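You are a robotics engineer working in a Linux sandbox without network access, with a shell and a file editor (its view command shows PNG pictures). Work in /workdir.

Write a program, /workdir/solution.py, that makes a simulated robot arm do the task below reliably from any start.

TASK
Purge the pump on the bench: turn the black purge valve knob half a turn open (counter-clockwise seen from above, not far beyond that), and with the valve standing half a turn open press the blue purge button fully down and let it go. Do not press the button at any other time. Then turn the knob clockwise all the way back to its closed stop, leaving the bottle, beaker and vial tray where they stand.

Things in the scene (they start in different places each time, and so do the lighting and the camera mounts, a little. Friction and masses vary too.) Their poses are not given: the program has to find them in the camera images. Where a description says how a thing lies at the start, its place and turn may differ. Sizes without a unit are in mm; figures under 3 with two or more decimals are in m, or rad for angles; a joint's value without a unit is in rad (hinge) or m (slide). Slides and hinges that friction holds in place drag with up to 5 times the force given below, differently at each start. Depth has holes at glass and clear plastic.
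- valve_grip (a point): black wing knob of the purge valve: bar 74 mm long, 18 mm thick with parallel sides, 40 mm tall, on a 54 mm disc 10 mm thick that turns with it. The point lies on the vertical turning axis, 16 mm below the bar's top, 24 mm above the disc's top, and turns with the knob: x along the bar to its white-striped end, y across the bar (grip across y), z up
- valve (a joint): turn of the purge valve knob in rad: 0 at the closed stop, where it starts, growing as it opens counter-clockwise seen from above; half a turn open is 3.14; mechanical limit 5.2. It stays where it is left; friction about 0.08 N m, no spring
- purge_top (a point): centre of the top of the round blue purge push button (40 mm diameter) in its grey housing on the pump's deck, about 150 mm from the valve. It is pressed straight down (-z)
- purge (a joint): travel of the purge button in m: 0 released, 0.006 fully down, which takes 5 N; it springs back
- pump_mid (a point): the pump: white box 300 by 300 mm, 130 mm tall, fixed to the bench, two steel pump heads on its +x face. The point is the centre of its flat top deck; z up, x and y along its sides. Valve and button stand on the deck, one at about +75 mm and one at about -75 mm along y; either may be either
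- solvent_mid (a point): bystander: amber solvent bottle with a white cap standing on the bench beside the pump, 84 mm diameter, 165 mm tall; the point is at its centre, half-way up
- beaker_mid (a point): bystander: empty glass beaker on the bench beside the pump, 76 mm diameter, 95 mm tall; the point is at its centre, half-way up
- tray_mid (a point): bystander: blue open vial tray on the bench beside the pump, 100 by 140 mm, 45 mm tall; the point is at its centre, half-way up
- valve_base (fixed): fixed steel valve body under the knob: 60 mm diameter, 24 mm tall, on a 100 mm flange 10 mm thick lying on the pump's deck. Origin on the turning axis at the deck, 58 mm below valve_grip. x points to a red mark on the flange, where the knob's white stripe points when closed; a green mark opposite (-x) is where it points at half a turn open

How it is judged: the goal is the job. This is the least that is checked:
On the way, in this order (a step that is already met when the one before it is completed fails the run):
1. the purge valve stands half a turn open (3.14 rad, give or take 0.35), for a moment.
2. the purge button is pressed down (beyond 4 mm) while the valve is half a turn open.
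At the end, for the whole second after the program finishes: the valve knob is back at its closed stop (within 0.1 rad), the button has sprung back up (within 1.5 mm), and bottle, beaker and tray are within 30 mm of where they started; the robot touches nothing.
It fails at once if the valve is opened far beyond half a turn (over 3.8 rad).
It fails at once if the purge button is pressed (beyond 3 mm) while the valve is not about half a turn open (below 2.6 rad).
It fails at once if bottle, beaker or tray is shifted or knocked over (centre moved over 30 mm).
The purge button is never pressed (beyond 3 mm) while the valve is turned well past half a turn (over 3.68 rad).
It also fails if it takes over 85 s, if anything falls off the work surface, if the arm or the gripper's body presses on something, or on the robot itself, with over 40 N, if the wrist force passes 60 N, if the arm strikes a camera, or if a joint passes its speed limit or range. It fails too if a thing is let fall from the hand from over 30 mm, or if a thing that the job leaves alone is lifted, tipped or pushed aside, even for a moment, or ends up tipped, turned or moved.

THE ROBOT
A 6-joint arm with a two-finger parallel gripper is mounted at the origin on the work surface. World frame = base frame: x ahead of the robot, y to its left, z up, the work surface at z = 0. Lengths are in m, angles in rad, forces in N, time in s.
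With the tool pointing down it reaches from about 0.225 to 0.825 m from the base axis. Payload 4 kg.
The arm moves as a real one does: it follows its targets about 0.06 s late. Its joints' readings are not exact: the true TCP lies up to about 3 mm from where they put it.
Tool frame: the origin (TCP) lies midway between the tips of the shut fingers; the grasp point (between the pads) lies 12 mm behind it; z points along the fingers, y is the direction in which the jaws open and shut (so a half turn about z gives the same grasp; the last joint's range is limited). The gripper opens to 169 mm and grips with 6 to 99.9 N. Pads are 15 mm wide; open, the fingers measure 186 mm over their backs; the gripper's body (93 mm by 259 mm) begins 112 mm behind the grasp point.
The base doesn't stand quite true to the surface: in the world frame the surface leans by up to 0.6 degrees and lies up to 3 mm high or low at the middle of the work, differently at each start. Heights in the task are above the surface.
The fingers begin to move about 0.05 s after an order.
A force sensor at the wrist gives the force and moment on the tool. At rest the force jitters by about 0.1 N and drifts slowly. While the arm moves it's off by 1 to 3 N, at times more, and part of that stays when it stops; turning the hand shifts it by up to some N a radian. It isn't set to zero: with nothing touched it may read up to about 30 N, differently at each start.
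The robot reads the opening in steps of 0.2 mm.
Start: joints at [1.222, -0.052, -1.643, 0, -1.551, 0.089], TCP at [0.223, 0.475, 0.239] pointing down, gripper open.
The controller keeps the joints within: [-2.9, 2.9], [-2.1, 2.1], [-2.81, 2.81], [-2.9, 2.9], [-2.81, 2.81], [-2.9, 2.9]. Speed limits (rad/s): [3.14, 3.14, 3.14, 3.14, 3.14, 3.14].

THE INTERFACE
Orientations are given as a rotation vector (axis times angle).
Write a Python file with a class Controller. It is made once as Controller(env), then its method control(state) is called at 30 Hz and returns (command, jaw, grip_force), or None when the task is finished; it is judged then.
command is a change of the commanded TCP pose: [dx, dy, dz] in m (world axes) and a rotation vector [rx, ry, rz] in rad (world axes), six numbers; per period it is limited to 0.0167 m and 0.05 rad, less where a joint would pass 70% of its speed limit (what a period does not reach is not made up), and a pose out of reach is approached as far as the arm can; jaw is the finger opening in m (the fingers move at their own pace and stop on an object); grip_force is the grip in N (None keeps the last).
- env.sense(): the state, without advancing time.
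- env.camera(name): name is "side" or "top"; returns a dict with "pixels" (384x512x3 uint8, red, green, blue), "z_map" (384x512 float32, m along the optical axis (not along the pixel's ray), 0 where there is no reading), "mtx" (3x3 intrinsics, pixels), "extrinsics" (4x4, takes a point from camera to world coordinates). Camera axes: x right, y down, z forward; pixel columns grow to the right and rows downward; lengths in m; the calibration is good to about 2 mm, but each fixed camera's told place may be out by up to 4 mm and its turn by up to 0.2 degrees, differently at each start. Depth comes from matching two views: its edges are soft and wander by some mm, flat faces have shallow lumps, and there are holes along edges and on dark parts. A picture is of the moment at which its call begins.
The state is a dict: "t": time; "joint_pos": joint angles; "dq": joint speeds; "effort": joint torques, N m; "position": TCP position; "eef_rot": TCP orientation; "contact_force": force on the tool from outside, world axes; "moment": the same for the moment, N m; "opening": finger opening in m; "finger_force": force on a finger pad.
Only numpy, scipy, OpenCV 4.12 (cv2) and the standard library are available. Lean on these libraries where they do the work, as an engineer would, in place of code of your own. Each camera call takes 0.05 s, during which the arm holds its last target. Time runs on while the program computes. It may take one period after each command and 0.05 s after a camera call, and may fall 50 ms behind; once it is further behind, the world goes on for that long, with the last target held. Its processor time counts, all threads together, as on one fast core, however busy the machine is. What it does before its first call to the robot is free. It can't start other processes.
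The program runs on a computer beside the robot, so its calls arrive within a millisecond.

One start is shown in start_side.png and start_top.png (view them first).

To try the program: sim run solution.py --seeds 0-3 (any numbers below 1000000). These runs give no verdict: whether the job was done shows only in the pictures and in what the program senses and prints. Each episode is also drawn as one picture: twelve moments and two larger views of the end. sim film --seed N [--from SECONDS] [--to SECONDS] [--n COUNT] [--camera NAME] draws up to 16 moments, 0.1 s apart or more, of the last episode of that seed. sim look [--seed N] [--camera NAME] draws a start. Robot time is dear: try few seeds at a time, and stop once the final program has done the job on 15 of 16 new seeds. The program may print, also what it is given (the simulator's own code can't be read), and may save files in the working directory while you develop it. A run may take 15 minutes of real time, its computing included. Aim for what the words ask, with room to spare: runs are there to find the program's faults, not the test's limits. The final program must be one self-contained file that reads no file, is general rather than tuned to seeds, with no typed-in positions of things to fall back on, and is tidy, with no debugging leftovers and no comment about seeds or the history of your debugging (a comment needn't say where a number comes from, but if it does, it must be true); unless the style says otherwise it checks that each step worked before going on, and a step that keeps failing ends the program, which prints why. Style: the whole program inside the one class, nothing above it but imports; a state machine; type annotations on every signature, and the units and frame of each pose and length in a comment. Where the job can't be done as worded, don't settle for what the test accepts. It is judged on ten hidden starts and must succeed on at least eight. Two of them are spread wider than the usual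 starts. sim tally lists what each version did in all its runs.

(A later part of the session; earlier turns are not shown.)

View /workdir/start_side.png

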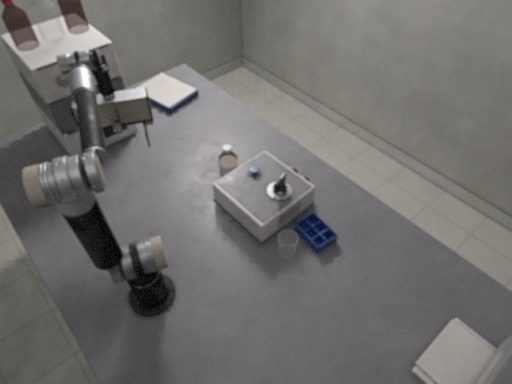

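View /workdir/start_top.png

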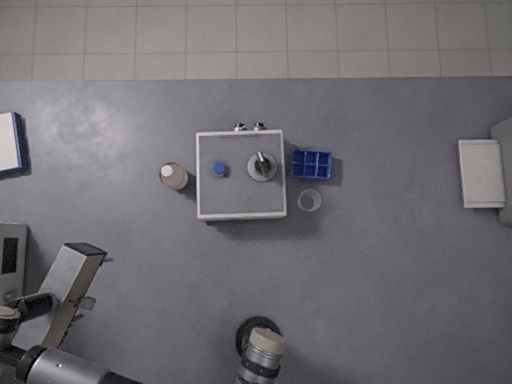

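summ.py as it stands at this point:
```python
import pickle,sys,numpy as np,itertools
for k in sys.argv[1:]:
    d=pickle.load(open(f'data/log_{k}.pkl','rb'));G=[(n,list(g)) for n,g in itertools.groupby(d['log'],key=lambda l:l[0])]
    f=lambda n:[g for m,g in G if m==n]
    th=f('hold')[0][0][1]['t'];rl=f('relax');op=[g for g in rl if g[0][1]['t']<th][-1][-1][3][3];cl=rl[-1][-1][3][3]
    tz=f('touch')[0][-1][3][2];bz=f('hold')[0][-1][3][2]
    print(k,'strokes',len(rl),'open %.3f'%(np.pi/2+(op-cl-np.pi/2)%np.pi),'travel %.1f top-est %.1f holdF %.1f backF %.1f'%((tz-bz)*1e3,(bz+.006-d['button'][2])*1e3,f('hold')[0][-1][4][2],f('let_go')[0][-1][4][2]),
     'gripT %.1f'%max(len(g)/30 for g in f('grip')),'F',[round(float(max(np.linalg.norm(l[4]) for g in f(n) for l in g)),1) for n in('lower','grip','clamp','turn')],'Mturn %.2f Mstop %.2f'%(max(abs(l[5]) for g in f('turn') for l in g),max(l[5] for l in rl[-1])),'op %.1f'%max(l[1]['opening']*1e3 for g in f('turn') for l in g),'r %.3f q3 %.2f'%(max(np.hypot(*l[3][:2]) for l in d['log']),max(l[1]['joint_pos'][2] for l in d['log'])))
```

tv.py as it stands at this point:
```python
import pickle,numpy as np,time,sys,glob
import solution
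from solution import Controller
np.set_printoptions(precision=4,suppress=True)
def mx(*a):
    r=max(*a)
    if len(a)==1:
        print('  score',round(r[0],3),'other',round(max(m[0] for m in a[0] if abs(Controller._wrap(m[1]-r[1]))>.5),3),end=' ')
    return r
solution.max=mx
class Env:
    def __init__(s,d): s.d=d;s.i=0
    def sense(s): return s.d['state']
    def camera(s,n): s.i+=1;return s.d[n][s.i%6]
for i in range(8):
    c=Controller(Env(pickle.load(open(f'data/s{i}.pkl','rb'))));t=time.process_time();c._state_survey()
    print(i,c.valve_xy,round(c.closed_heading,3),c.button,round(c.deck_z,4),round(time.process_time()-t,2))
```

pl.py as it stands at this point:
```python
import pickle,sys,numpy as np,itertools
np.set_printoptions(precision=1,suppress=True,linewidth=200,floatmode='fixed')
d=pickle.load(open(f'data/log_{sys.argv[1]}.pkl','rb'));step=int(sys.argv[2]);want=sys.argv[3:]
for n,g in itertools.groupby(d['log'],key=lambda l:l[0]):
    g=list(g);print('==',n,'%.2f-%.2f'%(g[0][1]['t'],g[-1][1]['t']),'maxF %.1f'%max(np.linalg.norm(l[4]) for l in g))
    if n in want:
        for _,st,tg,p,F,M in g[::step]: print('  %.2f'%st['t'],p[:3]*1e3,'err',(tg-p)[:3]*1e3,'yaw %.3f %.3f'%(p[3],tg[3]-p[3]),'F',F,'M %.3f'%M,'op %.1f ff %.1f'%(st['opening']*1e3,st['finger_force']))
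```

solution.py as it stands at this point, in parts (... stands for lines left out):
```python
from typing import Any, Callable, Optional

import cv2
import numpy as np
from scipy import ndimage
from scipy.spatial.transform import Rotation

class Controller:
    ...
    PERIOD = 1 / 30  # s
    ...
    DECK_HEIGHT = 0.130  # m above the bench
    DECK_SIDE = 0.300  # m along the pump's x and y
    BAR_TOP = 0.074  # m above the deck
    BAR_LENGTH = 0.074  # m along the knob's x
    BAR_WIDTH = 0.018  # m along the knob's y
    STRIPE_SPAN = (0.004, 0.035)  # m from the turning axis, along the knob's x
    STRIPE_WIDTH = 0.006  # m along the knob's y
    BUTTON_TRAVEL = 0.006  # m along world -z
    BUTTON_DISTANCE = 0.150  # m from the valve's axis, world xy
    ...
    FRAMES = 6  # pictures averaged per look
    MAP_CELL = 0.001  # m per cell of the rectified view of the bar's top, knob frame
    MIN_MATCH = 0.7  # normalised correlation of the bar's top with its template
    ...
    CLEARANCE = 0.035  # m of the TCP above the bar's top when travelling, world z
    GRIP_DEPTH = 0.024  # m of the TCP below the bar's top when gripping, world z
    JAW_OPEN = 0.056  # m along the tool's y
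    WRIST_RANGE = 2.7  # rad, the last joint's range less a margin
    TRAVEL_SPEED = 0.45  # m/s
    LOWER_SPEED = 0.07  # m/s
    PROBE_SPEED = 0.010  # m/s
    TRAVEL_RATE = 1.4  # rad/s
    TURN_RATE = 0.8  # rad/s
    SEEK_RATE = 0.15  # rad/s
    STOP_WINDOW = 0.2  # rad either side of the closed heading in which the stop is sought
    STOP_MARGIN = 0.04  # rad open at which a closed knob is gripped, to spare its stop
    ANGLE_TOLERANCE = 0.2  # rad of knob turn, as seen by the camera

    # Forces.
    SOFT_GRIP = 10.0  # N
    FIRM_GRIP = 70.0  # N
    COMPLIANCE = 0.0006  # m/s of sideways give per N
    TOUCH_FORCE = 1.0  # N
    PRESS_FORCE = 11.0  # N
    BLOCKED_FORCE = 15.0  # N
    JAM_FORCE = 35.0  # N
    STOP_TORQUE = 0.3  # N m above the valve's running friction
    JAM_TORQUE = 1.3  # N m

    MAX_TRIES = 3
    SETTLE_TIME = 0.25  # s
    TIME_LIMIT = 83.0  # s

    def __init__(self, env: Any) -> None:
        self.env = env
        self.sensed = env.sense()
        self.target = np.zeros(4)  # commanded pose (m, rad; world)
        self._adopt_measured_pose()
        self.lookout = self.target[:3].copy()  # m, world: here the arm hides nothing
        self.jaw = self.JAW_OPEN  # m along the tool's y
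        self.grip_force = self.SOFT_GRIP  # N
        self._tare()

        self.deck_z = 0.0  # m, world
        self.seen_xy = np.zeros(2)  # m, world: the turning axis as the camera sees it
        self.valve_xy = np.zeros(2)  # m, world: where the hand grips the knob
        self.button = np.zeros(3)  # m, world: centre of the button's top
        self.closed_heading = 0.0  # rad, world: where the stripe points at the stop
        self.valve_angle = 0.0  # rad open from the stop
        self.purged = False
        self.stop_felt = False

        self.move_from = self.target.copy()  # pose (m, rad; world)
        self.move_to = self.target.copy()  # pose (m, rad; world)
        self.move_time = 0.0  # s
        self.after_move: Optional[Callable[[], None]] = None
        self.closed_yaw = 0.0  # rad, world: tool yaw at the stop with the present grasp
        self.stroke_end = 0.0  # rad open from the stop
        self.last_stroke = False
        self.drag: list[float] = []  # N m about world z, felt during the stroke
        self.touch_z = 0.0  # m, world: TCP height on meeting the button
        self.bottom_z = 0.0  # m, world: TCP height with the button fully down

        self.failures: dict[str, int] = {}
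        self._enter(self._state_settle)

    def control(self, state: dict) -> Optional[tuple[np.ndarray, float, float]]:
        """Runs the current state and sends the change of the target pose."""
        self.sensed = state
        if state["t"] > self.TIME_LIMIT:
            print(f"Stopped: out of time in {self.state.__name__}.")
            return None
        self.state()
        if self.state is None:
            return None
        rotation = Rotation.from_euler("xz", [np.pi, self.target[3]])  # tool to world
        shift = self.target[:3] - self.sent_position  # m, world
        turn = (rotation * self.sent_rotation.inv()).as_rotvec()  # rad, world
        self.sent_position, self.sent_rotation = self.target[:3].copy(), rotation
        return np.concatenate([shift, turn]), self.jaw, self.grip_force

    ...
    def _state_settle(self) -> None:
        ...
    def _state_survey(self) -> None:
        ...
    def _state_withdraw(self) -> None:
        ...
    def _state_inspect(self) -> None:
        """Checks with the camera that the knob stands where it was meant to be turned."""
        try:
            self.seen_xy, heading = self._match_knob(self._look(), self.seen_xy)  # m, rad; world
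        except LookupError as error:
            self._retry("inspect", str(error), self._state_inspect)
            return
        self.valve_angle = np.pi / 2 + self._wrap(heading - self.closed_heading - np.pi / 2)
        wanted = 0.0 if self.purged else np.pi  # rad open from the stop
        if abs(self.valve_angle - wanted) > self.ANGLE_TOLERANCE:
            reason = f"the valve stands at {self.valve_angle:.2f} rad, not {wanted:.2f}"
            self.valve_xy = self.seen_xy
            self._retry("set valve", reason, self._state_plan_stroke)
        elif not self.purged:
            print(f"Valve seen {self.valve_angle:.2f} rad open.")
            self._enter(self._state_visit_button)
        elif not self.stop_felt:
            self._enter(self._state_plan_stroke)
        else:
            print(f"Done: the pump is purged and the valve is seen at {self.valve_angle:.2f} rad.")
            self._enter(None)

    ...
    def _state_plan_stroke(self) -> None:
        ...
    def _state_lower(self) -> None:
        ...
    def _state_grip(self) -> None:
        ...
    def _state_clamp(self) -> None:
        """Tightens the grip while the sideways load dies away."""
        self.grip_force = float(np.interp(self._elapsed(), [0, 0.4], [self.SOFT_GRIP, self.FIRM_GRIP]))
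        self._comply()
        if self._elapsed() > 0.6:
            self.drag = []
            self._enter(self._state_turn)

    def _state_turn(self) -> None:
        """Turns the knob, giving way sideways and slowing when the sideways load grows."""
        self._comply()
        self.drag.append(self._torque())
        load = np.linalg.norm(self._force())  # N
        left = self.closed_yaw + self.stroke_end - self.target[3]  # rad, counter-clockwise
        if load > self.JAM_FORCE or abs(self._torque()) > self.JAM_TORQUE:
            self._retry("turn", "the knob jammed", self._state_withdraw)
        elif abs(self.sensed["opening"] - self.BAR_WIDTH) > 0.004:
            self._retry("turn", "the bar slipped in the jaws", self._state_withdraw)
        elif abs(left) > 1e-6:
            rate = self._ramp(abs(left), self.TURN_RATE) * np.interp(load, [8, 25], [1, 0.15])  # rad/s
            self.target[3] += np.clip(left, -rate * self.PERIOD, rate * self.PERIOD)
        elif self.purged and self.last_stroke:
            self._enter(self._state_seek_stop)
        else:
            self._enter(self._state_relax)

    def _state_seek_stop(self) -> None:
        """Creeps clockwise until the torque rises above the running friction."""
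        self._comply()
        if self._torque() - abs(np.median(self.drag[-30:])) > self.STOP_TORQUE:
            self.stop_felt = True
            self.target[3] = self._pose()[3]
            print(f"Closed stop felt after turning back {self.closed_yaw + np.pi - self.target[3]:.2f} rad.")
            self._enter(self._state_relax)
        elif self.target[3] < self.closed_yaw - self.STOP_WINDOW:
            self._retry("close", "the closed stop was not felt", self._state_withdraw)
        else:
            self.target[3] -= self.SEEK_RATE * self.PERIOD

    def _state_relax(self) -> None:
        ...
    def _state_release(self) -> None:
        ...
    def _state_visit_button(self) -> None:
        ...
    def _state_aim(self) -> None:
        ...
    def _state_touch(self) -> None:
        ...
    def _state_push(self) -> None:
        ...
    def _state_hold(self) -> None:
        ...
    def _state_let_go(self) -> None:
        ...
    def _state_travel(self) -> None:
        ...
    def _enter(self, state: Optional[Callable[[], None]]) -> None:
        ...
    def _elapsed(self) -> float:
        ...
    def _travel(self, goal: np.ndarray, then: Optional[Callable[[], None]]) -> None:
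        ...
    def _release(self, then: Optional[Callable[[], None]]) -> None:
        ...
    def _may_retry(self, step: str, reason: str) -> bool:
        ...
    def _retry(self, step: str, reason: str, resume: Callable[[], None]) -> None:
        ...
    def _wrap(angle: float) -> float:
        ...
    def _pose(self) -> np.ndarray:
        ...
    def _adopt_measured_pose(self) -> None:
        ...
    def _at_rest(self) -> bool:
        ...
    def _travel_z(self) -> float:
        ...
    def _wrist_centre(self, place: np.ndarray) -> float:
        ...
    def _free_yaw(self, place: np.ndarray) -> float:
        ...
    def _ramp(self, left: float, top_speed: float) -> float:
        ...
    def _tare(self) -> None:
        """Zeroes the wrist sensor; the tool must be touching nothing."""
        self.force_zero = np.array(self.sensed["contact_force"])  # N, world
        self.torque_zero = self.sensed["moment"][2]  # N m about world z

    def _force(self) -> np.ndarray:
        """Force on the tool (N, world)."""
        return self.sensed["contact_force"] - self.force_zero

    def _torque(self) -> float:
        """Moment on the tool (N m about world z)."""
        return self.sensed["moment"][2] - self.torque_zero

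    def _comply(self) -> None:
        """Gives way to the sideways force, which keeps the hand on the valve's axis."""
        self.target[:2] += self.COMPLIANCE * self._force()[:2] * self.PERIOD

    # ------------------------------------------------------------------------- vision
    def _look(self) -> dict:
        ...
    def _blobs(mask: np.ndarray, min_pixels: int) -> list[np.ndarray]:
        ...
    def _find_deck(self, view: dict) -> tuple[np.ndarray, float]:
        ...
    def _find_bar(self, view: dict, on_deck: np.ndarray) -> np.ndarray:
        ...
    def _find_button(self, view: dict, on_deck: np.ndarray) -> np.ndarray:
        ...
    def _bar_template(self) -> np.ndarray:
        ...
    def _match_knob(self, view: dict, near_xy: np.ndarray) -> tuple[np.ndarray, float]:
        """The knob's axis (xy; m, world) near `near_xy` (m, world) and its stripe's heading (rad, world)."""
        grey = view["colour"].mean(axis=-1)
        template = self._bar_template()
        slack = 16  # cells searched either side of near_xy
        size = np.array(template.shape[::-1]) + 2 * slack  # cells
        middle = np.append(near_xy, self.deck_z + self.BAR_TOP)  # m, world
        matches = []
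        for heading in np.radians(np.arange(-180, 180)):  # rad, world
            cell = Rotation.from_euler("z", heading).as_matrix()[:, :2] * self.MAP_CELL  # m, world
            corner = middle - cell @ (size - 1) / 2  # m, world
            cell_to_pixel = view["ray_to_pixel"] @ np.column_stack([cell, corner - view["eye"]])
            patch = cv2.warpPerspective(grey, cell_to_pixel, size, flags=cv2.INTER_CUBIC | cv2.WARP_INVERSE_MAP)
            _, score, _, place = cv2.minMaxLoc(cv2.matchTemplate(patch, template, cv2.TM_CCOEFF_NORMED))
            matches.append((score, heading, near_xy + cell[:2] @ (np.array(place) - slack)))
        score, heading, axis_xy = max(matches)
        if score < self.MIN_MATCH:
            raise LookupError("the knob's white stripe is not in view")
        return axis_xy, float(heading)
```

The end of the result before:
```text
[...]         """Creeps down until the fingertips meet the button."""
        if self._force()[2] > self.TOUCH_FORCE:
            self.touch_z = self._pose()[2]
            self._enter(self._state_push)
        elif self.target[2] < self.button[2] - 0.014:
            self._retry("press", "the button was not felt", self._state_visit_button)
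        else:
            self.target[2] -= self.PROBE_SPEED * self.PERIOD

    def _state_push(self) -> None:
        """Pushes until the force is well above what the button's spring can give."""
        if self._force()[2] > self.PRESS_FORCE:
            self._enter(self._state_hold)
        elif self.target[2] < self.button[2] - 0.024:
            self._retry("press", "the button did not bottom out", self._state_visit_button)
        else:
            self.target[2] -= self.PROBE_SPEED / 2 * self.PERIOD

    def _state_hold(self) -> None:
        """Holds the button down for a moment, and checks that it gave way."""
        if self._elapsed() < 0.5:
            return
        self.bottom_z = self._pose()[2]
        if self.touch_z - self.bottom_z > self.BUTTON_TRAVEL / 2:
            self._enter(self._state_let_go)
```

```bash
cd /workdir; cat solution.py tail.txt > dev.py; sim run dev.py --seeds 101 | tee o.txt; k=$(awk '$1=="log"{print $2}' o.txt); python3 summ.py $k; python3 - $k <<'E'
import pickle,sys,numpy as np,itertools
np.set_printoptions(precision=2,suppress=True,linewidth=220,floatmode='fixed')
d=pickle.load(open(f'data/log_{sys.argv[1]}.pkl','rb'));G=[(n,list(g)) for n,g in itertools.groupby(d['log'],key=lambda l:l[0])]
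for i,(n,g) in enumerate(G):
    if n=='turn':
        print('== turn ->',G[i+1][0])
        for _,st,tg,p,F,M in (g[:-12:8]+g[-12:]+G[i+1][1][:4] if G[i+1][0]=='release' else g[::12]):
            print('%.2f'%st['t'],p[:3]*1e3,'yaw %.3f %.3f'%(p[3],tg[3]-p[3]),'F',F,'M %.2f'%M,'op %.1f ff %.0f'%(st['opening']*1e3,st['finger_force']),'q6 %.2f'%st['joint_pos'][5],st['dq'][3:])
E
```

```text
seed 101: ran (70.96 s, 0.26 s of it while the program computed)
  peaks (forces smoothed over 0.04 s; joint_speed as a share of its limit): {'wrist_N': 12.21, 'joint_speed': 0.63}
  printed:
    t 1.1 knob [0.6362 0.0175] near [0.634  0.0147] hd 0.332 rel 0.332 felt 0.000
    Retrying: step 'turn' failed: the knob jammed.
    t 22.6 knob [0.6342 0.0179] near [0.6362 0.0175] hd 2.985 rel 2.653 felt 1.591
    Retrying: step 'set valve' failed: the valve stands at 2.65 rad, not 3.14.
    t 34.3 knob [0.6342 0.0179] near [0.6342 0.0179] hd -2.810 rel 3.142 felt 3.140
    Valve seen 3.14 rad open.
    Button pressed 6.0 mm to its stop.
    Retrying: step 'turn' failed: the knob jammed.
    t 52.6 knob [0.6342 0.0179] near [0.6342 0.0179] hd 2.217 rel 1.885 felt 3.142
    Retrying: step 'set valve' failed: the valve stands at 1.88 rad, not 0.00.
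    Closed stop felt after turning back 3.24 rad.
    t 69.3 knob [0.6364 0.0176] near [0.6342 0.0179] hd 0.332 rel 0.000 felt -0.102
    Done: the pump is purged and the valve is seen at 0.00 rad.
    log 2c9a99 q6max 2.12
seed 101 drawn, picture: /workdir/pics/film_26_101.png
1 run
2c9a99 strokes 3 open 3.243 travel 6.0 top-est 1.6 holdF 12.1 backF 2.9 gripT 1.0 F [1.4, 5.8, 4.0, 3.6] Mturn 1.31 Mstop 0.83 op 18.0 r 0.640 q3 -1.34
== turn -> relax
6.75 [636.76  16.38 177.62] yaw 0.371 0.003 F [ 0.49 -1.85  1.19] M -0.27 op 18.0 ff 69 q6 -0.27 [ 0.00 -0.00 -0.00]
7.15 [636.76  16.40 177.62] yaw 0.542 0.069 F [-0.35 -1.43  0.94] M -0.38 op 18.0 ff 69 q6 -0.44 [ 0.00  0.00 -0.80]
7.55 [636.74  16.46 177.61] yaw 0.862 0.069 F [-0.88 -0.63  1.63] M -0.45 op 18.0 ff 69 q6 -0.76 [ 0.00  0.00 -0.81]
7.95 [636.68  16.53 177.61] yaw 1.182 0.069 F [-1.67 -0.38  1.65] M -0.42 op 18.0 ff 69 q6 -1.08 [ 0.00  0.00 -0.81]
8.35 [636.59  16.56 177.61] yaw 1.503 0.069 F [-0.34 -0.25  1.71] M -0.30 op 18.0 ff 69 q6 -1.40 [-0.00 -0.00 -0.81]
8.75 [636.48  16.55 177.61] yaw 1.822 0.057 F [-1.11 -0.52  1.97] M -0.11 op 18.0 ff 69 q6 -1.72 [-0.00 -0.00 -0.75]
== turn -> release
17.25 [636.38  16.55 177.62] yaw -1.219 0.003 F [-0.60 -0.27  0.61] M -0.28 op 17.8 ff 69 q6 1.32 [-0.00 -0.00 -0.00]
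17.52 [636.36  16.54 177.61] yaw -1.147 0.061 F [-0.22 -0.27  1.43] M -0.36 op 17.8 ff 69 q6 1.25 [-0.00  0.00 -0.62]
17.78 [636.30  16.50 177.61] yaw -0.941 0.069 F [-0.14 -0.69  1.71] M -0.54 op 17.8 ff 69 q6 1.04 [ 0.00 -0.00 -0.81]
18.05 [636.25  16.45 177.61] yaw -0.728 0.069 F [-0.27 -1.75  1.24] M -0.75 op 17.8 ff 69 q6 0.83 [-0.00 -0.00 -0.81]
18.32 [636.23  16.37 177.61] yaw -0.514 0.069 F [ 0.06 -1.17  1.65] M -0.94 op 17.8 ff 69 q6 0.61 [-0.00  0.00 -0.81]
18.45 [636.22  16.32 177.61] yaw -0.407 0.069 F [ 0.09 -0.65  1.48] M -1.05 op 17.8 ff 69 q6 0.51 [ 0.00  0.00 -0.81]
18.48 [636.22  16.31 177.61] yaw -0.381 0.069 F [-0.31 -0.64  1.38] M -1.07 op 17.8 ff 69 q6 0.48 [ 0.00 -0.00 -0.81]
18.52 [636.22  16.30 177.61] yaw -0.354 0.069 F [-0.02 -1.10  1.52] M -1.10 op 17.8 ff 69 q6 0.45 [-0.00  0.00 -0.81]
18.55 [636.22  16.29 177.61] yaw -0.327 0.069 F [-0.18 -1.42  1.11] M -1.12 op 17.8 ff 69 q6 0.43 [-0.00 -0.00 -0.81]
18.58 [636.22  16.28 177.61] yaw -0.301 0.069 F [ 0.01 -0.96  1.56] M -1.15 op 17.8 ff 69 q6 0.40 [-0.00  0.00 -0.81]
18.62 [636.23  16.27 177.61] yaw -0.274 0.069 F [-0.29 -0.93  1.35] M -1.17 op 17.8 ff 69 q6 0.37 [ 0.00  0.00 -0.81]
18.65 [636.23  16.25 177.61] yaw -0.247 0.069 F [-0.72 -0.74  1.36] M -1.19 op 17.8 ff 69 q6 0.35 [-0.00  0.00 -0.81]
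18.68 [636.23  16.24 177.61] yaw -0.221 0.069 F [-0.43 -0.75  1.60] M -1.21 op 17.8 ff 69 q6 0.32 [-0.00  0.00 -0.81]
18.72 [636.23  16.23 177.61] yaw -0.194 0.069 F [-0.53 -0.55  1.36] M -1.24 op 17.8 ff 69 q6 0.29 [-0.00 -0.00 -0.81]
18.75 [636.24  16.22 177.61] yaw -0.167 0.069 F [-0.33 -0.75  1.75] M -1.27 op 17.8 ff 69 q6 0.27 [-0.00  0.00 -0.81]
18.78 [636.24  16.21 177.61] yaw -0.141 0.069 F [-0.48 -0.70  1.31] M -1.28 op 17.8 ff 69 q6 0.24 [-0.00  0.00 -0.81]
18.82 [636.24  16.20 177.61] yaw -0.114 0.042 F [-0.46 -0.60  1.48] M -1.30 op 17.8 ff 69 q6 0.21 [-0.00  0.00 -0.81]
18.85 [636.25  16.19 177.61] yaw -0.090 0.018 F [-1.01 -0.61  1.39] M -1.26 op 17.8 ff 69 q6 0.19 [-0.00  0.00 -0.53]
18.88 [636.21  16.28 177.60] yaw -0.077 0.005 F [-0.65  0.61  0.26] M -1.04 op 19.0 ff 1 q6 0.18 [ 0.01 -0.01 -0.29]
18.92 [636.16  16.39 177.49] yaw -0.068 -0.004 F [-0.08  0.31  0.28] M -1.03 op 23.4 ff 0 q6 0.17 [-0.01  0.01 -0.24]
18.95 [636.29  16.45 177.45] yaw -0.065 -0.006 F [-0.05  0.34  0.45] M -1.04 op 29.8 ff 0 q6 0.16 [0.00 0.02 0.03]
== turn -> relax
29.25 [633.99  16.65 177.60] yaw -0.157 0.003 F [ 0.02 -2.19  1.68] M 0.27 op 17.7 ff 70 q6 0.26 [-0.00 -0.00 -0.00]
29.65 [633.98  16.22 177.60] yaw 0.006 0.077 F [ 0.33 -1.43  2.02] M -0.45 op 17.7 ff 70 q6 0.09 [-0.00 -0.00 -0.80]
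30.05 [634.12  15.47 177.61] yaw 0.297 0.034 F [ 0.22 -1.96  1.93] M -0.62 op 17.7 ff 70 q6 -0.20 [ 0.00  0.00 -0.41]
== turn -> release
47.17 [634.24  15.43 177.60] yaw 0.333 -0.004 F [ 0.45  0.08 -0.50] M 0.13 op 17.7 ff 70 q6 -0.23 [0.00 0.00 0.00]
47.43 [634.20  15.60 177.60] yaw 0.261 -0.063 F [-0.38 -0.17 -0.04] M 0.36 op 17.7 ff 70 q6 -0.16 [-0.00 -0.00  0.62]
47.70 [634.12  16.11 177.60] yaw 0.057 -0.072 F [-0.54  0.14 -0.40] M 0.49 op 17.7 ff 70 q6 0.04 [-0.00  0.00  0.81]
47.97 [634.14  16.65 177.60] yaw -0.156 -0.073 F [ 0.05 -0.13 -0.66] M 0.66 op 17.7 ff 70 q6 0.26 [0.00 0.00 0.81]
48.23 [634.26  17.15 177.60] yaw -0.368 -0.074 F [ 1.23  0.25 -0.60] M 0.84 op 17.7 ff 70 q6 0.47 [0.00 0.00 0.81]
48.47 [634.48  17.53 177.59] yaw -0.555 -0.073 F [ 1.52  2.32 -0.37] M 1.02 op 17.7 ff 70 q6 0.66 [0.00 0.00 0.81]
48.50 [634.51  17.58 177.60] yaw -0.582 -0.073 F [ 1.35  2.68 -0.61] M 1.05 op 17.7 ff 70 q6 0.68 [0.00 0.00 0.81]
48.53 [634.55  17.64 177.60] yaw -0.608 -0.073 F [ 0.74  2.58 -0.08] M 1.07 op 17.7 ff 70 q6 0.71 [0.00 0.00 0.81]
48.57 [634.59  17.69 177.60] yaw -0.635 -0.073 F [ 0.95  2.59 -0.27] M 1.10 op 17.7 ff 70 q6 0.74 [0.00 0.00 0.81]
48.60 [634.63  17.74 177.60] yaw -0.662 -0.073 F [ 1.15  3.02 -0.62] M 1.13 op 17.7 ff 70 q6 0.76 [0.00 0.00 0.81]
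48.63 [634.67  17.79 177.60] yaw -0.689 -0.073 F [ 0.97  2.53 -0.25] M 1.15 op 17.7 ff 70 q6 0.79 [0.00 0.00 0.81]
48.67 [634.72  17.84 177.60] yaw -0.715 -0.073 F [ 1.34  2.69 -0.20] M 1.18 op 17.7 ff 70 q6 0.82 [0.00 0.00 0.81]
48.70 [634.76  17.89 177.60] yaw -0.742 -0.073 F [ 1.42  2.81 -0.23] M 1.20 op 17.7 ff 70 q6 0.84 [0.00 0.00 0.81]
48.73 [634.81  17.93 177.60] yaw -0.769 -0.073 F [ 1.33  2.69 -0.11] M 1.23 op 17.7 ff 70 q6 0.87 [0.00 0.00 0.81]
48.77 [634.86  17.98 177.60] yaw -0.796 -0.073 F [ 1.90  2.94 -0.34] M 1.26 op 17.7 ff 70 q6 0.90 [0.00 0.00 0.81]
48.80 [634.90  18.02 177.60] yaw -0.822 -0.073 F [ 1.53  2.73 -0.57] M 1.29 op 17.7 ff 70 q6 0.92 [ 0.00 -0.00  0.81]
48.83 [634.96  18.07 177.60] yaw -0.849 -0.046 F [ 1.50  2.65 -0.34] M 1.31 op 17.7 ff 70 q6 0.95 [0.00 0.00 0.81]
48.87 [635.00  18.11 177.60] yaw -0.873 -0.022 F [ 1.36  2.60 -0.37] M 1.28 op 17.7 ff 70 q6 0.97 [0.00 0.00 0.53]
48.90 [634.91  17.99 177.61] yaw -0.886 -0.009 F [-0.21 -0.27  1.43] M 1.02 op 18.6 ff 0 q6 0.99 [-0.02 -0.04  0.40]
48.93 [634.53  17.51 177.55] yaw -0.897 0.002 F [ 0.08 -0.27  0.10] M 0.96 op 23.2 ff 0 q6 1.00 [-0.01 -0.01 -0.02]
48.97 [634.47  16.97 177.51] yaw -0.898 0.003 F [ 0.32 -0.32 -0.14] M 1.05 op 29.6 ff 0 q6 1.00 [-0.01  0.00  0.01]
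== turn -> seek_stop
60.59 [634.78  18.42 177.59] yaw 2.217 -0.004 F [ 0.85 -0.29  1.63] M 0.26 op 17.8 ff 69 q6 -2.12 [-0.00 -0.00 -0.00]
60.99 [635.14  18.68 177.61] yaw 2.048 -0.071 F [2.53 0.05 0.48] M 0.16 op 17.8 ff 69 q6 -1.95 [-0.00  0.00  0.80]
61.39 [635.95  18.98 177.62] yaw 1.728 -0.072 F [ 2.80  0.13 -0.39] M -0.09 op 17.8 ff 69 q6 -1.63 [0.00 0.00 0.81]
61.79 [636.82  19.00 177.63] yaw 1.408 -0.072 F [ 3.45 -0.20 -0.58] M -0.26 op 17.8 ff 69 q6 -1.31 [ 0.00 -0.00  0.81]
62.19 [637.66  18.76 177.63] yaw 1.088 -0.071 F [ 2.80  0.14 -0.36] M -0.34 op 17.8 ff 69 q6 -0.99 [ 0.00 -0.00  0.81]
62.59 [638.39  18.27 177.64] yaw 0.767 -0.071 F [2.50 0.11 0.19] M -0.34 op 17.8 ff 69 q6 -0.67 [ 0.00 -0.00  0.81]
```

```bash
cd /workdir; cat > tv2.py <<'E'
import pickle,numpy as np,glob,itertools
from scipy import ndimage
from solution import Controller
np.set_printoptions(precision=3,suppress=True,linewidth=200,floatmode='fixed',sign=' ')
D=[]
for f in sorted(glob.glob('data/log_*')):
    d=pickle.load(open(f,'rb'));rl=[l for l in d['log'] if l[0]=='relax'];th=[l for l in d['log'] if l[0]=='hold'][0][1]['t']
    op=[l for l in rl if l[1]['t']<th][-1][3];n=sum(l[0]=='inspect' and l[1]['t']<th for l in d['log'])
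    D.append((d,rl[-1][3],op,n))
w=lambda a:(a+np.pi/2)%np.pi-np.pi/2
for floor in(None,50,75,90):
    E=[];S=[]
    for d,cl,op,n in D:
        c=Controller.__new__(Controller);c.deck_z=d['deck'];c.MIN_MATCH=0;e=[]
        for v,p in((d['views'][0],cl),(d['views'][n],op),(d['views'][-1],cl)):
            v=dict(v)
            if floor:
                q=v['ray_to_pixel']@(np.array([*p[:2],c.deck_z+.074])-v['eye']);x,y=(q[:2]/q[2]).astype(int)
                g=v['colour'].mean(-1);v['colour']=np.maximum(g,np.percentile(g[y-16:y+17,x-16:x+17],floor)).astype('f4')[...,None]
            e.append(w(c._match_knob(v,p[:2])[1]-p[3]))
        E.append(e)
    print(floor);print(np.array(E).T)
E
python3 tv2.py
```

```text
None
[[ 0.120  0.062  0.045  0.065  0.036  0.071  0.003  0.042  0.029]
 [-0.016 -0.104 -0.033 -0.070  0.017 -0.121 -0.049 -0.030 -0.037]
 [ 0.120  0.062  0.045  0.065  0.036  0.071  0.003  0.042  0.012]]
50
[[ 0.067  0.044  0.045  0.065  0.036  0.054  0.003  0.042  0.012]
 [ 0.001 -0.069 -0.033 -0.070  0.017 -0.069 -0.032  0.005 -0.020]
 [ 0.067  0.044  0.045  0.065  0.036  0.054  0.003  0.042  0.012]]
75
[[ 0.067  0.044  0.045  0.065  0.036  0.054  0.003  0.042  0.047]
 [ 0.001 -0.069 -0.033 -0.070  0.017 -0.069 -0.049  0.005 -0.020]
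 [ 0.067  0.044  0.045  0.065  0.036  0.054  0.003  0.042  0.047]]
90
[[ 0.067  0.044  0.045  0.065  0.036  0.019  0.003  0.042  0.064]
 [ 0.001 -0.069 -0.033 -0.070 -0.000 -0.069 -0.049  0.005 -0.020]
 [ 0.067  0.044  0.045  0.065  0.036  0.019  0.003  0.042  0.047]]
```

```bash
cd /workdir; python3 - <<'E'
s=open('solution.py').read()
def R(a,b):
    global s
    assert s.count(a)==1,a
    s=s.replace(a,b)
R("from typing","from collections import deque\nfrom typing")
R("STOP_WINDOW = 0.2 ","STOP_WINDOW = 0.25 ")
R("    ANGLE_TOLERANCE = 0.2  # rad of knob turn, as seen by the camera\n","    OPEN_TOLERANCE = 0.2  # rad of knob turn, as seen by the camera\n    CLOSED_TOLERANCE = 0.06  # rad of knob turn, as seen by the camera\n")
R("""    STOP_TORQUE = 0.3  # N m above the valve's running friction
    JAM_TORQUE = 1.3  # N m
""","""    STOP_TORQUE = 0.25  # N m of sudden rise
    JAM_TORQUE = 0.7  # N m of sudden rise
""")
R("self.drag: list[float] = []  # N m about world z, felt during the stroke","self.torques: deque[float] = deque(maxlen=8)  # N m about world z, latest readings")
R("""        if abs(self.valve_angle - wanted) > self.ANGLE_TOLERANCE:
""","""        tolerance = self.CLOSED_TOLERANCE if self.purged else self.OPEN_TOLERANCE  # rad
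        if abs(self.valve_angle - wanted) > tolerance:
            self.stop_felt = False
""")
R("            self.drag = []\n","")
R("        self.drag.append(self._torque())\n","")
R("abs(self._torque()) > self.JAM","abs(self._torque_rise()) > self.JAM")
R("self._torque() - abs(np.median(self.drag[-30:])) >","self._torque_rise() >")
R("until the torque rises above the running friction.","until the torque rises sharply.")
R("""        self.sensed = state
""","""        self.sensed = state
        self.torques.append(state["moment"][2])
""")
R("""        self.torque_zero = self.sensed["moment"][2]  # N m about world z
""","")
R("Zeroes the wrist sensor;","Zeroes the wrist force;")
R('''    def _torque(self) -> float:
        """Moment on the tool (N m about world z)."""
        return self.sensed["moment"][2] - self.torque_zero
''','''    def _torque_rise(self) -> float:
        """Recent change of the moment on the tool (N m about world z).

        The reading shifts as the wrist turns, so only a quick change means a contact.
        The first moments of a state, when the valve's friction is taken up, are ignored.
        """
        return self.torques[-1] - self.torques[0] if self._elapsed() > 0.6 else 0.0
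''')
R('''        grey = view["colour"].mean(axis=-1)
''','''        grey = view["colour"].mean(axis=-1)
        # Flatten the dark shades, lest the disc and the shadows pull the match aside.
        around = np.linalg.norm(view["points"][..., :2] - near_xy, axis=-1) < 0.055
        if not around.any():
            raise LookupError("the knob is hidden")
        grey = np.maximum(grey, np.median(grey[around]))
''')
R("            self._retry(\"inspect\"","            self._retry(\"inspect\"")
open('solution.py','w').write(s)
E
sed -i "s/s._torque()/s._torque_rise() if s.state else 0/" tail.txt; python3 tv.py; cat solution.py tail.txt > dev.py; sim run dev.py --seeds 101 | tee o.txt; k=$(awk '$1=="log"{print $2}' o.txt); python3 summ.py $k; python3 pl.py $k 3 seek_stop | grep -A25 seek_stop
```

```text
  score 0.981 other 0.644 0 [ 0.6816 -0.0697] 0.279 [0.7113 0.0777 0.149 ] 0.129 0.11
  score 0.982 other 0.623 1 [ 0.5466 -0.0602] 0.367 [0.4571 0.0665 0.1504] 0.1297 0.1
  score 0.984 other 0.611 2 [ 0.5551 -0.181 ] -1.396 [ 0.6685 -0.0792  0.1491] 0.127 0.1
  score 0.975 other 0.55 3 [ 0.6184 -0.246 ] -0.524 [ 0.5705 -0.097   0.1528] 0.1315 0.1
  score 0.979 other 0.586 4 [ 0.6148 -0.0389] -0.367 [0.5745 0.1027 0.1522] 0.1323 0.11
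  score 0.976 other 0.682 5 [0.6283 0.0226] -1.012 [ 0.5823 -0.1132  0.1514] 0.1298 0.1
  score 0.978 other 0.596 6 [ 0.6994 -0.0473] -0.541 [ 0.6441 -0.1939  0.1552] 0.1345 0.11
  score 0.984 other 0.6 7 [0.6751 0.032 ] 0.436 [0.6638 0.1885 0.1501] 0.1284 0.12
seed 101: ran (56.58 s, 0.17 s of it while the program computed)
  peaks (forces smoothed over 0.04 s; joint_speed as a share of its limit): {'wrist_N': 12.21, 'joint_speed': 0.45}
  printed:
    t 1.1 knob [0.636  0.0184] near [0.634  0.0147] hd 0.297 rel 0.297 felt 0.000
    t 23.6 knob [0.635  0.0181] near [0.636  0.0184] hd -2.862 rel 3.124 felt 3.142
    Valve seen 3.12 rad open.
    Button pressed 6.0 mm to its stop.
    Closed stop felt after turning back 3.15 rad.
    t 54.9 knob [0.636  0.0184] near [0.635  0.0181] hd 0.297 rel 0.000 felt -0.006
    Done: the pump is purged and the valve is seen at 0.00 rad.
    log 2c9a99 q6max 1.80
seed 101 drawn, picture: /workdir/pics/film_27_101.png
1 run
2c9a99 strokes 4 open 3.148 travel 6.0 top-est 1.6 holdF 12.1 backF 3.1 gripT 1.0 F [1.5, 5.6, 3.8, 6.5] Mturn 0.20 Mstop 0.00 op 17.8 r 0.639 q3 -1.35
== seek_stop 48.90-50.67 maxF 6.1
  48.90 [636.9  16.5 177.6] err [-0.8 -1.1 -0.0] yaw 0.555 -0.013 F [ 0.2 -0.8  1.3] M 0.000 op 17.7 ff 69.9
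  49.00 [636.9  16.5 177.6] err [-0.8 -1.1 -0.0] yaw 0.543 -0.016 F [0.4 0.2 0.8] M 0.000 op 17.7 ff 69.9
  49.10 [636.9  16.5 177.6] err [-0.8 -1.1 -0.0] yaw 0.527 -0.015 F [ 0.5 -0.4  0.3] M 0.000 op 17.7 ff 69.9
  49.20 [636.9  16.5 177.6] err [-0.8 -1.1 -0.0] yaw 0.512 -0.015 F [ 0.4 -0.1  0.2] M 0.000 op 17.7 ff 69.9
  49.30 [636.9  16.5 177.6] err [-0.7 -1.1 -0.0] yaw 0.496 -0.014 F [ 0.6 -0.0  0.3] M 0.000 op 17.7 ff 69.9
  49.40 [636.9  16.5 177.6] err [-0.7 -1.1 -0.0] yaw 0.481 -0.014 F [ 1.1  0.1 -0.1] M 0.000 op 17.7 ff 69.9
  49.50 [636.9  16.5 177.6] err [-0.5 -1.1 -0.0] yaw 0.466 -0.014 F [ 2.1  0.3 -0.4] M 0.023 op 17.7 ff 69.9
  49.60 [636.9  16.4 177.6] err [-0.4 -1.0 -0.0] yaw 0.451 -0.014 F [ 2.6  0.1 -0.7] M 0.015 op 17.7 ff 69.9
  49.70 [636.9  16.4 177.6] err [-0.2 -1.0 -0.0] yaw 0.436 -0.014 F [ 3.2 -0.2 -0.9] M 0.025 op 17.7 ff 69.9
  49.80 [636.9  16.4 177.6] err [ 0.0 -0.9 -0.0] yaw 0.420 -0.014 F [ 3.8  1.4 -1.1] M 0.024 op 17.7 ff 69.9
  49.90 [636.9  16.4 177.6] err [ 0.3 -0.8 -0.1] yaw 0.405 -0.014 F [ 4.6  1.8 -2.4] M 0.015 op 17.7 ff 69.9
  50.00 [636.9  16.4 177.7] err [ 0.6 -0.7 -0.1] yaw 0.390 -0.013 F [ 4.4  2.2 -3.5] M 0.027 op 17.7 ff 69.9
  50.10 [636.9  16.4 177.7] err [ 0.8 -0.5 -0.1] yaw 0.375 -0.013 F [ 3.3  2.2 -3.2] M -0.005 op 17.7 ff 69.9
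  50.20 [636.9  16.4 177.7] err [ 0.9 -0.4 -0.1] yaw 0.360 -0.013 F [ 2.2  2.6 -2.9] M 0.012 op 17.7 ff 69.9
  50.30 [636.9  16.4 177.6] err [ 1.0 -0.3 -0.1] yaw 0.344 -0.013 F [ 1.2  2.1 -2.5] M 0.018 op 17.7 ff 69.9
  50.40 [636.9  16.4 177.6] err [ 1.0 -0.1 -0.1] yaw 0.329 -0.013 F [ 0.2  1.8 -2.5] M 0.019 op 17.7 ff 69.9
  50.50 [637.0  16.4 177.6] err [ 0.9 -0.0 -0.1] yaw 0.314 -0.012 F [-0.8  2.0 -1.9] M 0.028 op 17.7 ff 69.9
  50.60 [637.0  16.4 177.6] err [ 0.9  0.1 -0.1] yaw 0.299 -0.012 F [-0.8  2.0 -2.1] M 0.018 op 17.7 ff 69.9
== relax 50.70-51.10 maxF 2.9
== release 51.13-51.37 maxF 3.0
== travel 51.40-52.33 maxF 2.1
== withdraw 52.37-52.37 maxF 0.4
== travel 52.40-54.83 maxF 2.2
== inspect 54.87-54.87 maxF 0.6
```

```bash
cd /workdir; sim run solution.py --seeds 200-215 | tee final.txt | sed 's/(forces smoothed.*limit)//'
```

```text
seed 200: ran (55.17 s)
  peaks : {'wrist_N': 12.0, 'joint_speed': 0.45}
  printed:
    Valve seen 3.12 rad open.
    Button pressed 6.0 mm to its stop.
    Closed stop felt after turning back 3.14 rad.
    Done: the pump is purged and the valve is seen at 0.00 rad.
seed 201: ran (39.93 s)
  peaks : {'wrist_N': 11.42, 'joint_speed': 0.3}
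  printed:
    Valve seen 3.11 rad open.
    Button pressed 6.0 mm to its stop.
    Closed stop felt after turning back 3.15 rad.
    Done: the pump is purged and the valve is seen at 0.00 rad.
seed 202: ran (50.77 s, 0.13 s of it while the program computed)
  peaks : {'wrist_N': 12.7, 'joint_speed': 0.45}
  printed:
    Valve seen 3.11 rad open.
    Button pressed 6.0 mm to its stop.
    Closed stop felt after turning back 3.17 rad.
    Done: the pump is purged and the valve is seen at 0.00 rad.
seed 203: ran (50.27 s, 0.07 s of it while the program computed)
  peaks : {'wrist_N': 11.85, 'joint_speed': 0.45}
  printed:
    Valve seen 3.07 rad open.
    Button pressed 6.1 mm to its stop.
    Closed stop felt after turning back 3.18 rad.
    Done: the pump is purged and the valve is seen at 0.03 rad.
seed 204: ran (38.75 s, 0.05 s of it while the program computed)
  peaks : {'wrist_N': 11.98, 'joint_speed': 0.3}
  printed:
    Valve seen 3.07 rad open.
    Button pressed 6.1 mm to its stop.
    Closed stop felt after turning back 3.18 rad.
    Done: the pump is purged and the valve is seen at 0.00 rad.
seed 205: ran (40.6 s, 0.07 s of it while the program computed)
  peaks : {'wrist_N': 12.45, 'joint_speed': 0.37}
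  printed:
    Valve seen 3.11 rad open.
    Button pressed 6.1 mm to its stop.
    Closed stop felt after turning back 3.16 rad.
    Done: the pump is purged and the valve is seen at 0.00 rad.
seed 206: ran (50.26 s, 0.06 s of it while the program computed)
  peaks : {'wrist_N': 12.15, 'joint_speed': 0.45}
  printed:
    Valve seen 3.12 rad open.
    Button pressed 6.2 mm to its stop.
    Closed stop felt after turning back 3.14 rad.
    Done: the pump is purged and the valve is seen at 0.00 rad.
seed 207: ran (39.87 s)
  peaks : {'wrist_N': 12.3, 'joint_speed': 0.38}
  printed:
    Valve seen 3.07 rad open.
    Button pressed 5.9 mm to its stop.
    Closed stop felt after turning back 3.17 rad.
    Done: the pump is purged and the valve is seen at 0.00 rad.
seed 208: ran (40.47 s, 0.07 s of it while the program computed)
  peaks : {'wrist_N': 12.48, 'joint_speed': 0.34}
  printed:
    Valve seen 3.11 rad open.
    Button pressed 6.1 mm to its stop.
    Closed stop felt after turning back 3.15 rad.
    Done: the pump is purged and the valve is seen at 0.03 rad.
seed 209: ran (55.47 s)
  peaks : {'wrist_N': 12.34, 'joint_speed': 0.45}
  printed:
    Valve seen 3.12 rad open.
    Button pressed 6.0 mm to its stop.
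    Closed stop felt after turning back 3.15 rad.
    Done: the pump is purged and the valve is seen at 0.00 rad.
seed 210: ran (56.9 s)
  peaks : {'wrist_N': 12.08, 'joint_speed': 0.45}
  printed:
    Valve seen 3.07 rad open.
    Button pressed 6.0 mm to its stop.
    Closed stop felt after turning back 3.18 rad.
    Done: the pump is purged and the valve is seen at 0.00 rad.
seed 211: ran (54.37 s, 0.07 s of it while the program computed)
  peaks : {'wrist_N': 12.73, 'joint_speed': 0.45}
  printed:
    Valve seen 3.09 rad open.
    Button pressed 5.9 mm to its stop.
    Closed stop felt after turning back 3.16 rad.
    Done: the pump is purged and the valve is seen at 0.03 rad.
seed 212: ran (50.58 s, 0.05 s of it while the program computed)
  peaks : {'wrist_N': 12.41, 'joint_speed': 0.45}
  printed:
    Valve seen 3.14 rad open.
    Button pressed 6.1 mm to its stop.
    Closed stop felt after turning back 3.12 rad.
    Done: the pump is purged and the valve is seen at 0.02 rad.
seed 213: ran (40.13 s, 0.07 s of it while the program computed)
  peaks : {'wrist_N': 11.97, 'joint_speed': 0.32}
  printed:
    Valve seen 3.05 rad open.
    Button pressed 5.9 mm to its stop.
    Closed stop felt after turning back 3.21 rad.
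    Done: the pump is purged and the valve is seen at 0.00 rad.
seed 214: ran (58.5 s)
  peaks : {'wrist_N': 11.94, 'joint_speed': 0.45}
  printed:
    Valve seen 3.11 rad open.
    Button pressed 6.0 mm to its stop.
    Closed stop felt after turning back 3.16 rad.
    Done: the pump is purged and the valve is seen at 0.00 rad.
seed 215: ran (57.02 s, 0.05 s of it while the program computed)
  peaks : {'wrist_N': 12.29, 'joint_speed': 0.45}
  printed:
    Valve seen 3.14 rad open.
    Button pressed 6.0 mm to its stop.
    Closed stop felt after turning back 3.14 rad.
    Done: the pump is purged and the valve is seen at 0.00 rad.
seed 200 drawn, picture: /workdir/pics/film_43_200.png
seed 201 drawn, picture: /workdir/pics/film_43_201.png
seed 202 drawn, picture: /workdir/pics/film_43_202.png
seed 203 drawn, picture: /workdir/pics/film_43_203.png
seed 204 drawn, picture: /workdir/pics/film_43_204.png
seed 205 drawn, picture: /workdir/pics/film_43_205.png
seed 206 drawn, picture: /workdir/pics/film_43_206.png
seed 207 drawn, picture: /workdir/pics/film_43_207.png
seed 208 drawn, picture: /workdir/pics/film_43_208.png
seed 209 drawn, picture: /workdir/pics/film_43_209.png
seed 210 drawn, picture: /workdir/pics/film_43_210.png
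seed 211 drawn, picture: /workdir/pics/film_43_211.png
seed 212 drawn, picture: /workdir/pics/film_43_212.png
seed 213 drawn, picture: /workdir/pics/film_43_213.png
seed 214 drawn, picture: /workdir/pics/film_43_214.png
seed 215 drawn, picture: /workdir/pics/film_43_215.png
16 run
```

```bash
cd /workdir; python3 - <<'E'
import cv2,numpy as np
T=[]
for s in range(200,216):
    im=cv2.imread(f'pics/film_43_{s}.png')
    T.append(np.hstack([cv2.resize(t[45:195,100:250],(250,250),interpolation=cv2.INTER_CUBIC) for t in(im[:225,:300],im[450:675,900:1200])]))
cv2.imwrite('a.png',np.vstack([np.hstack(T[i:i+4]) for i in range(0,16,4)]))
E
sim tally; grep -niE 'seed|debug|open\(' solution.py; head -12 solution.py
```

View /workdir/a.png

```text
version 1, grab.py: 8 runs, on seeds 0-7; peak wrist force 0 N, highest fall 0 mm
version 2, dev.py: 1 runs, on seeds 0; peak wrist force 12 N, highest fall 0 mm
version 3, dev.py: 6 runs, on seeds 1-6; peak wrist force 15 N, highest fall 0 mm
version 4, dev.py: 1 runs, on seeds 1; peak wrist force 20 N, highest fall 0 mm
version 5, dev.py: 1 runs, on seeds 7; peak wrist force 22 N, highest fall 0 mm
version 6, solution.py: 8 runs, on seeds 100-107; peak wrist force 13 N, highest fall 0 mm
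version 7, dev.py: 1 runs, on seeds 101; peak wrist force 12 N, highest fall 0 mm
version 8, dev.py: 1 runs, on seeds 101; peak wrist force 12 N, highest fall 0 mm
version 9, solution.py as it stands: 16 runs, on seeds 200-215; peak wrist force 13 N, highest fall 0 mm
from collections import deque
from typing import Any, Callable, Optional

import cv2
import numpy as np
from scipy import ndimage
from scipy.spatial.transform import Rotation


class Controller:
    """Purges the pump: opens the valve half a turn, presses the button, closes the valve.
```

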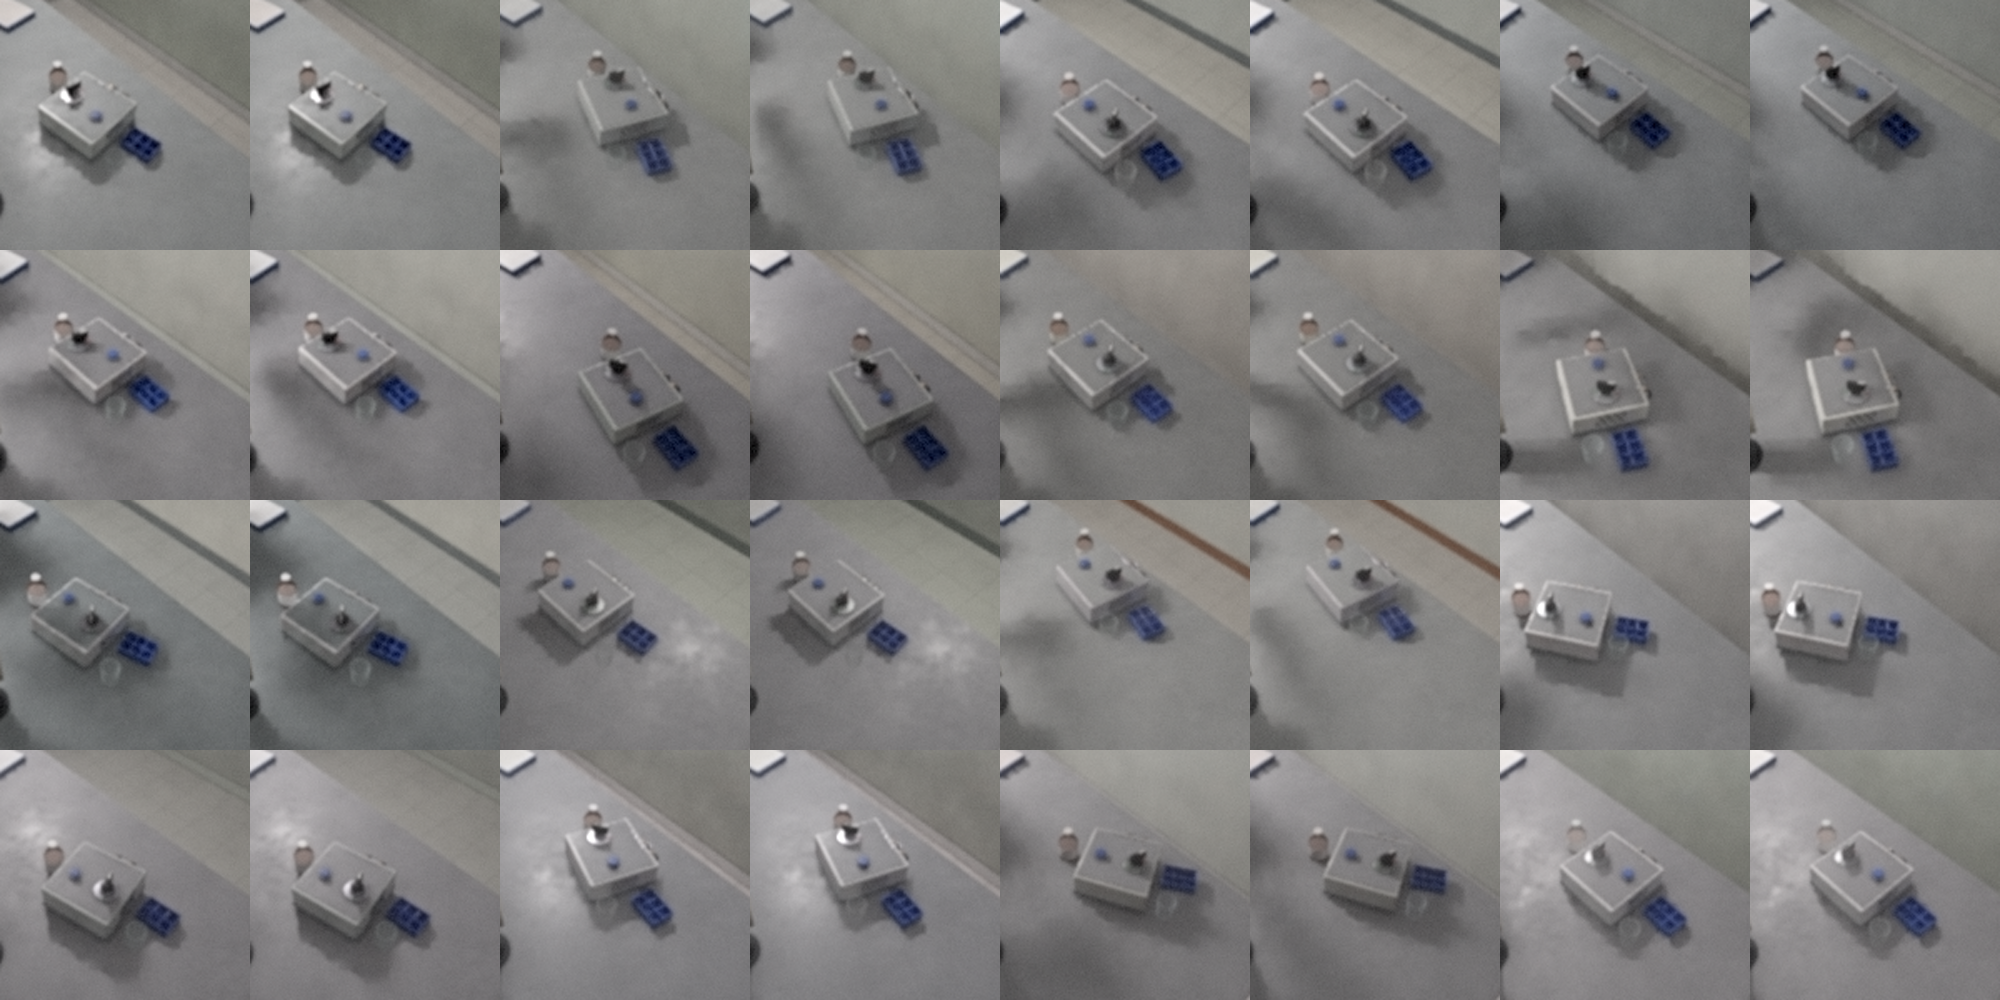

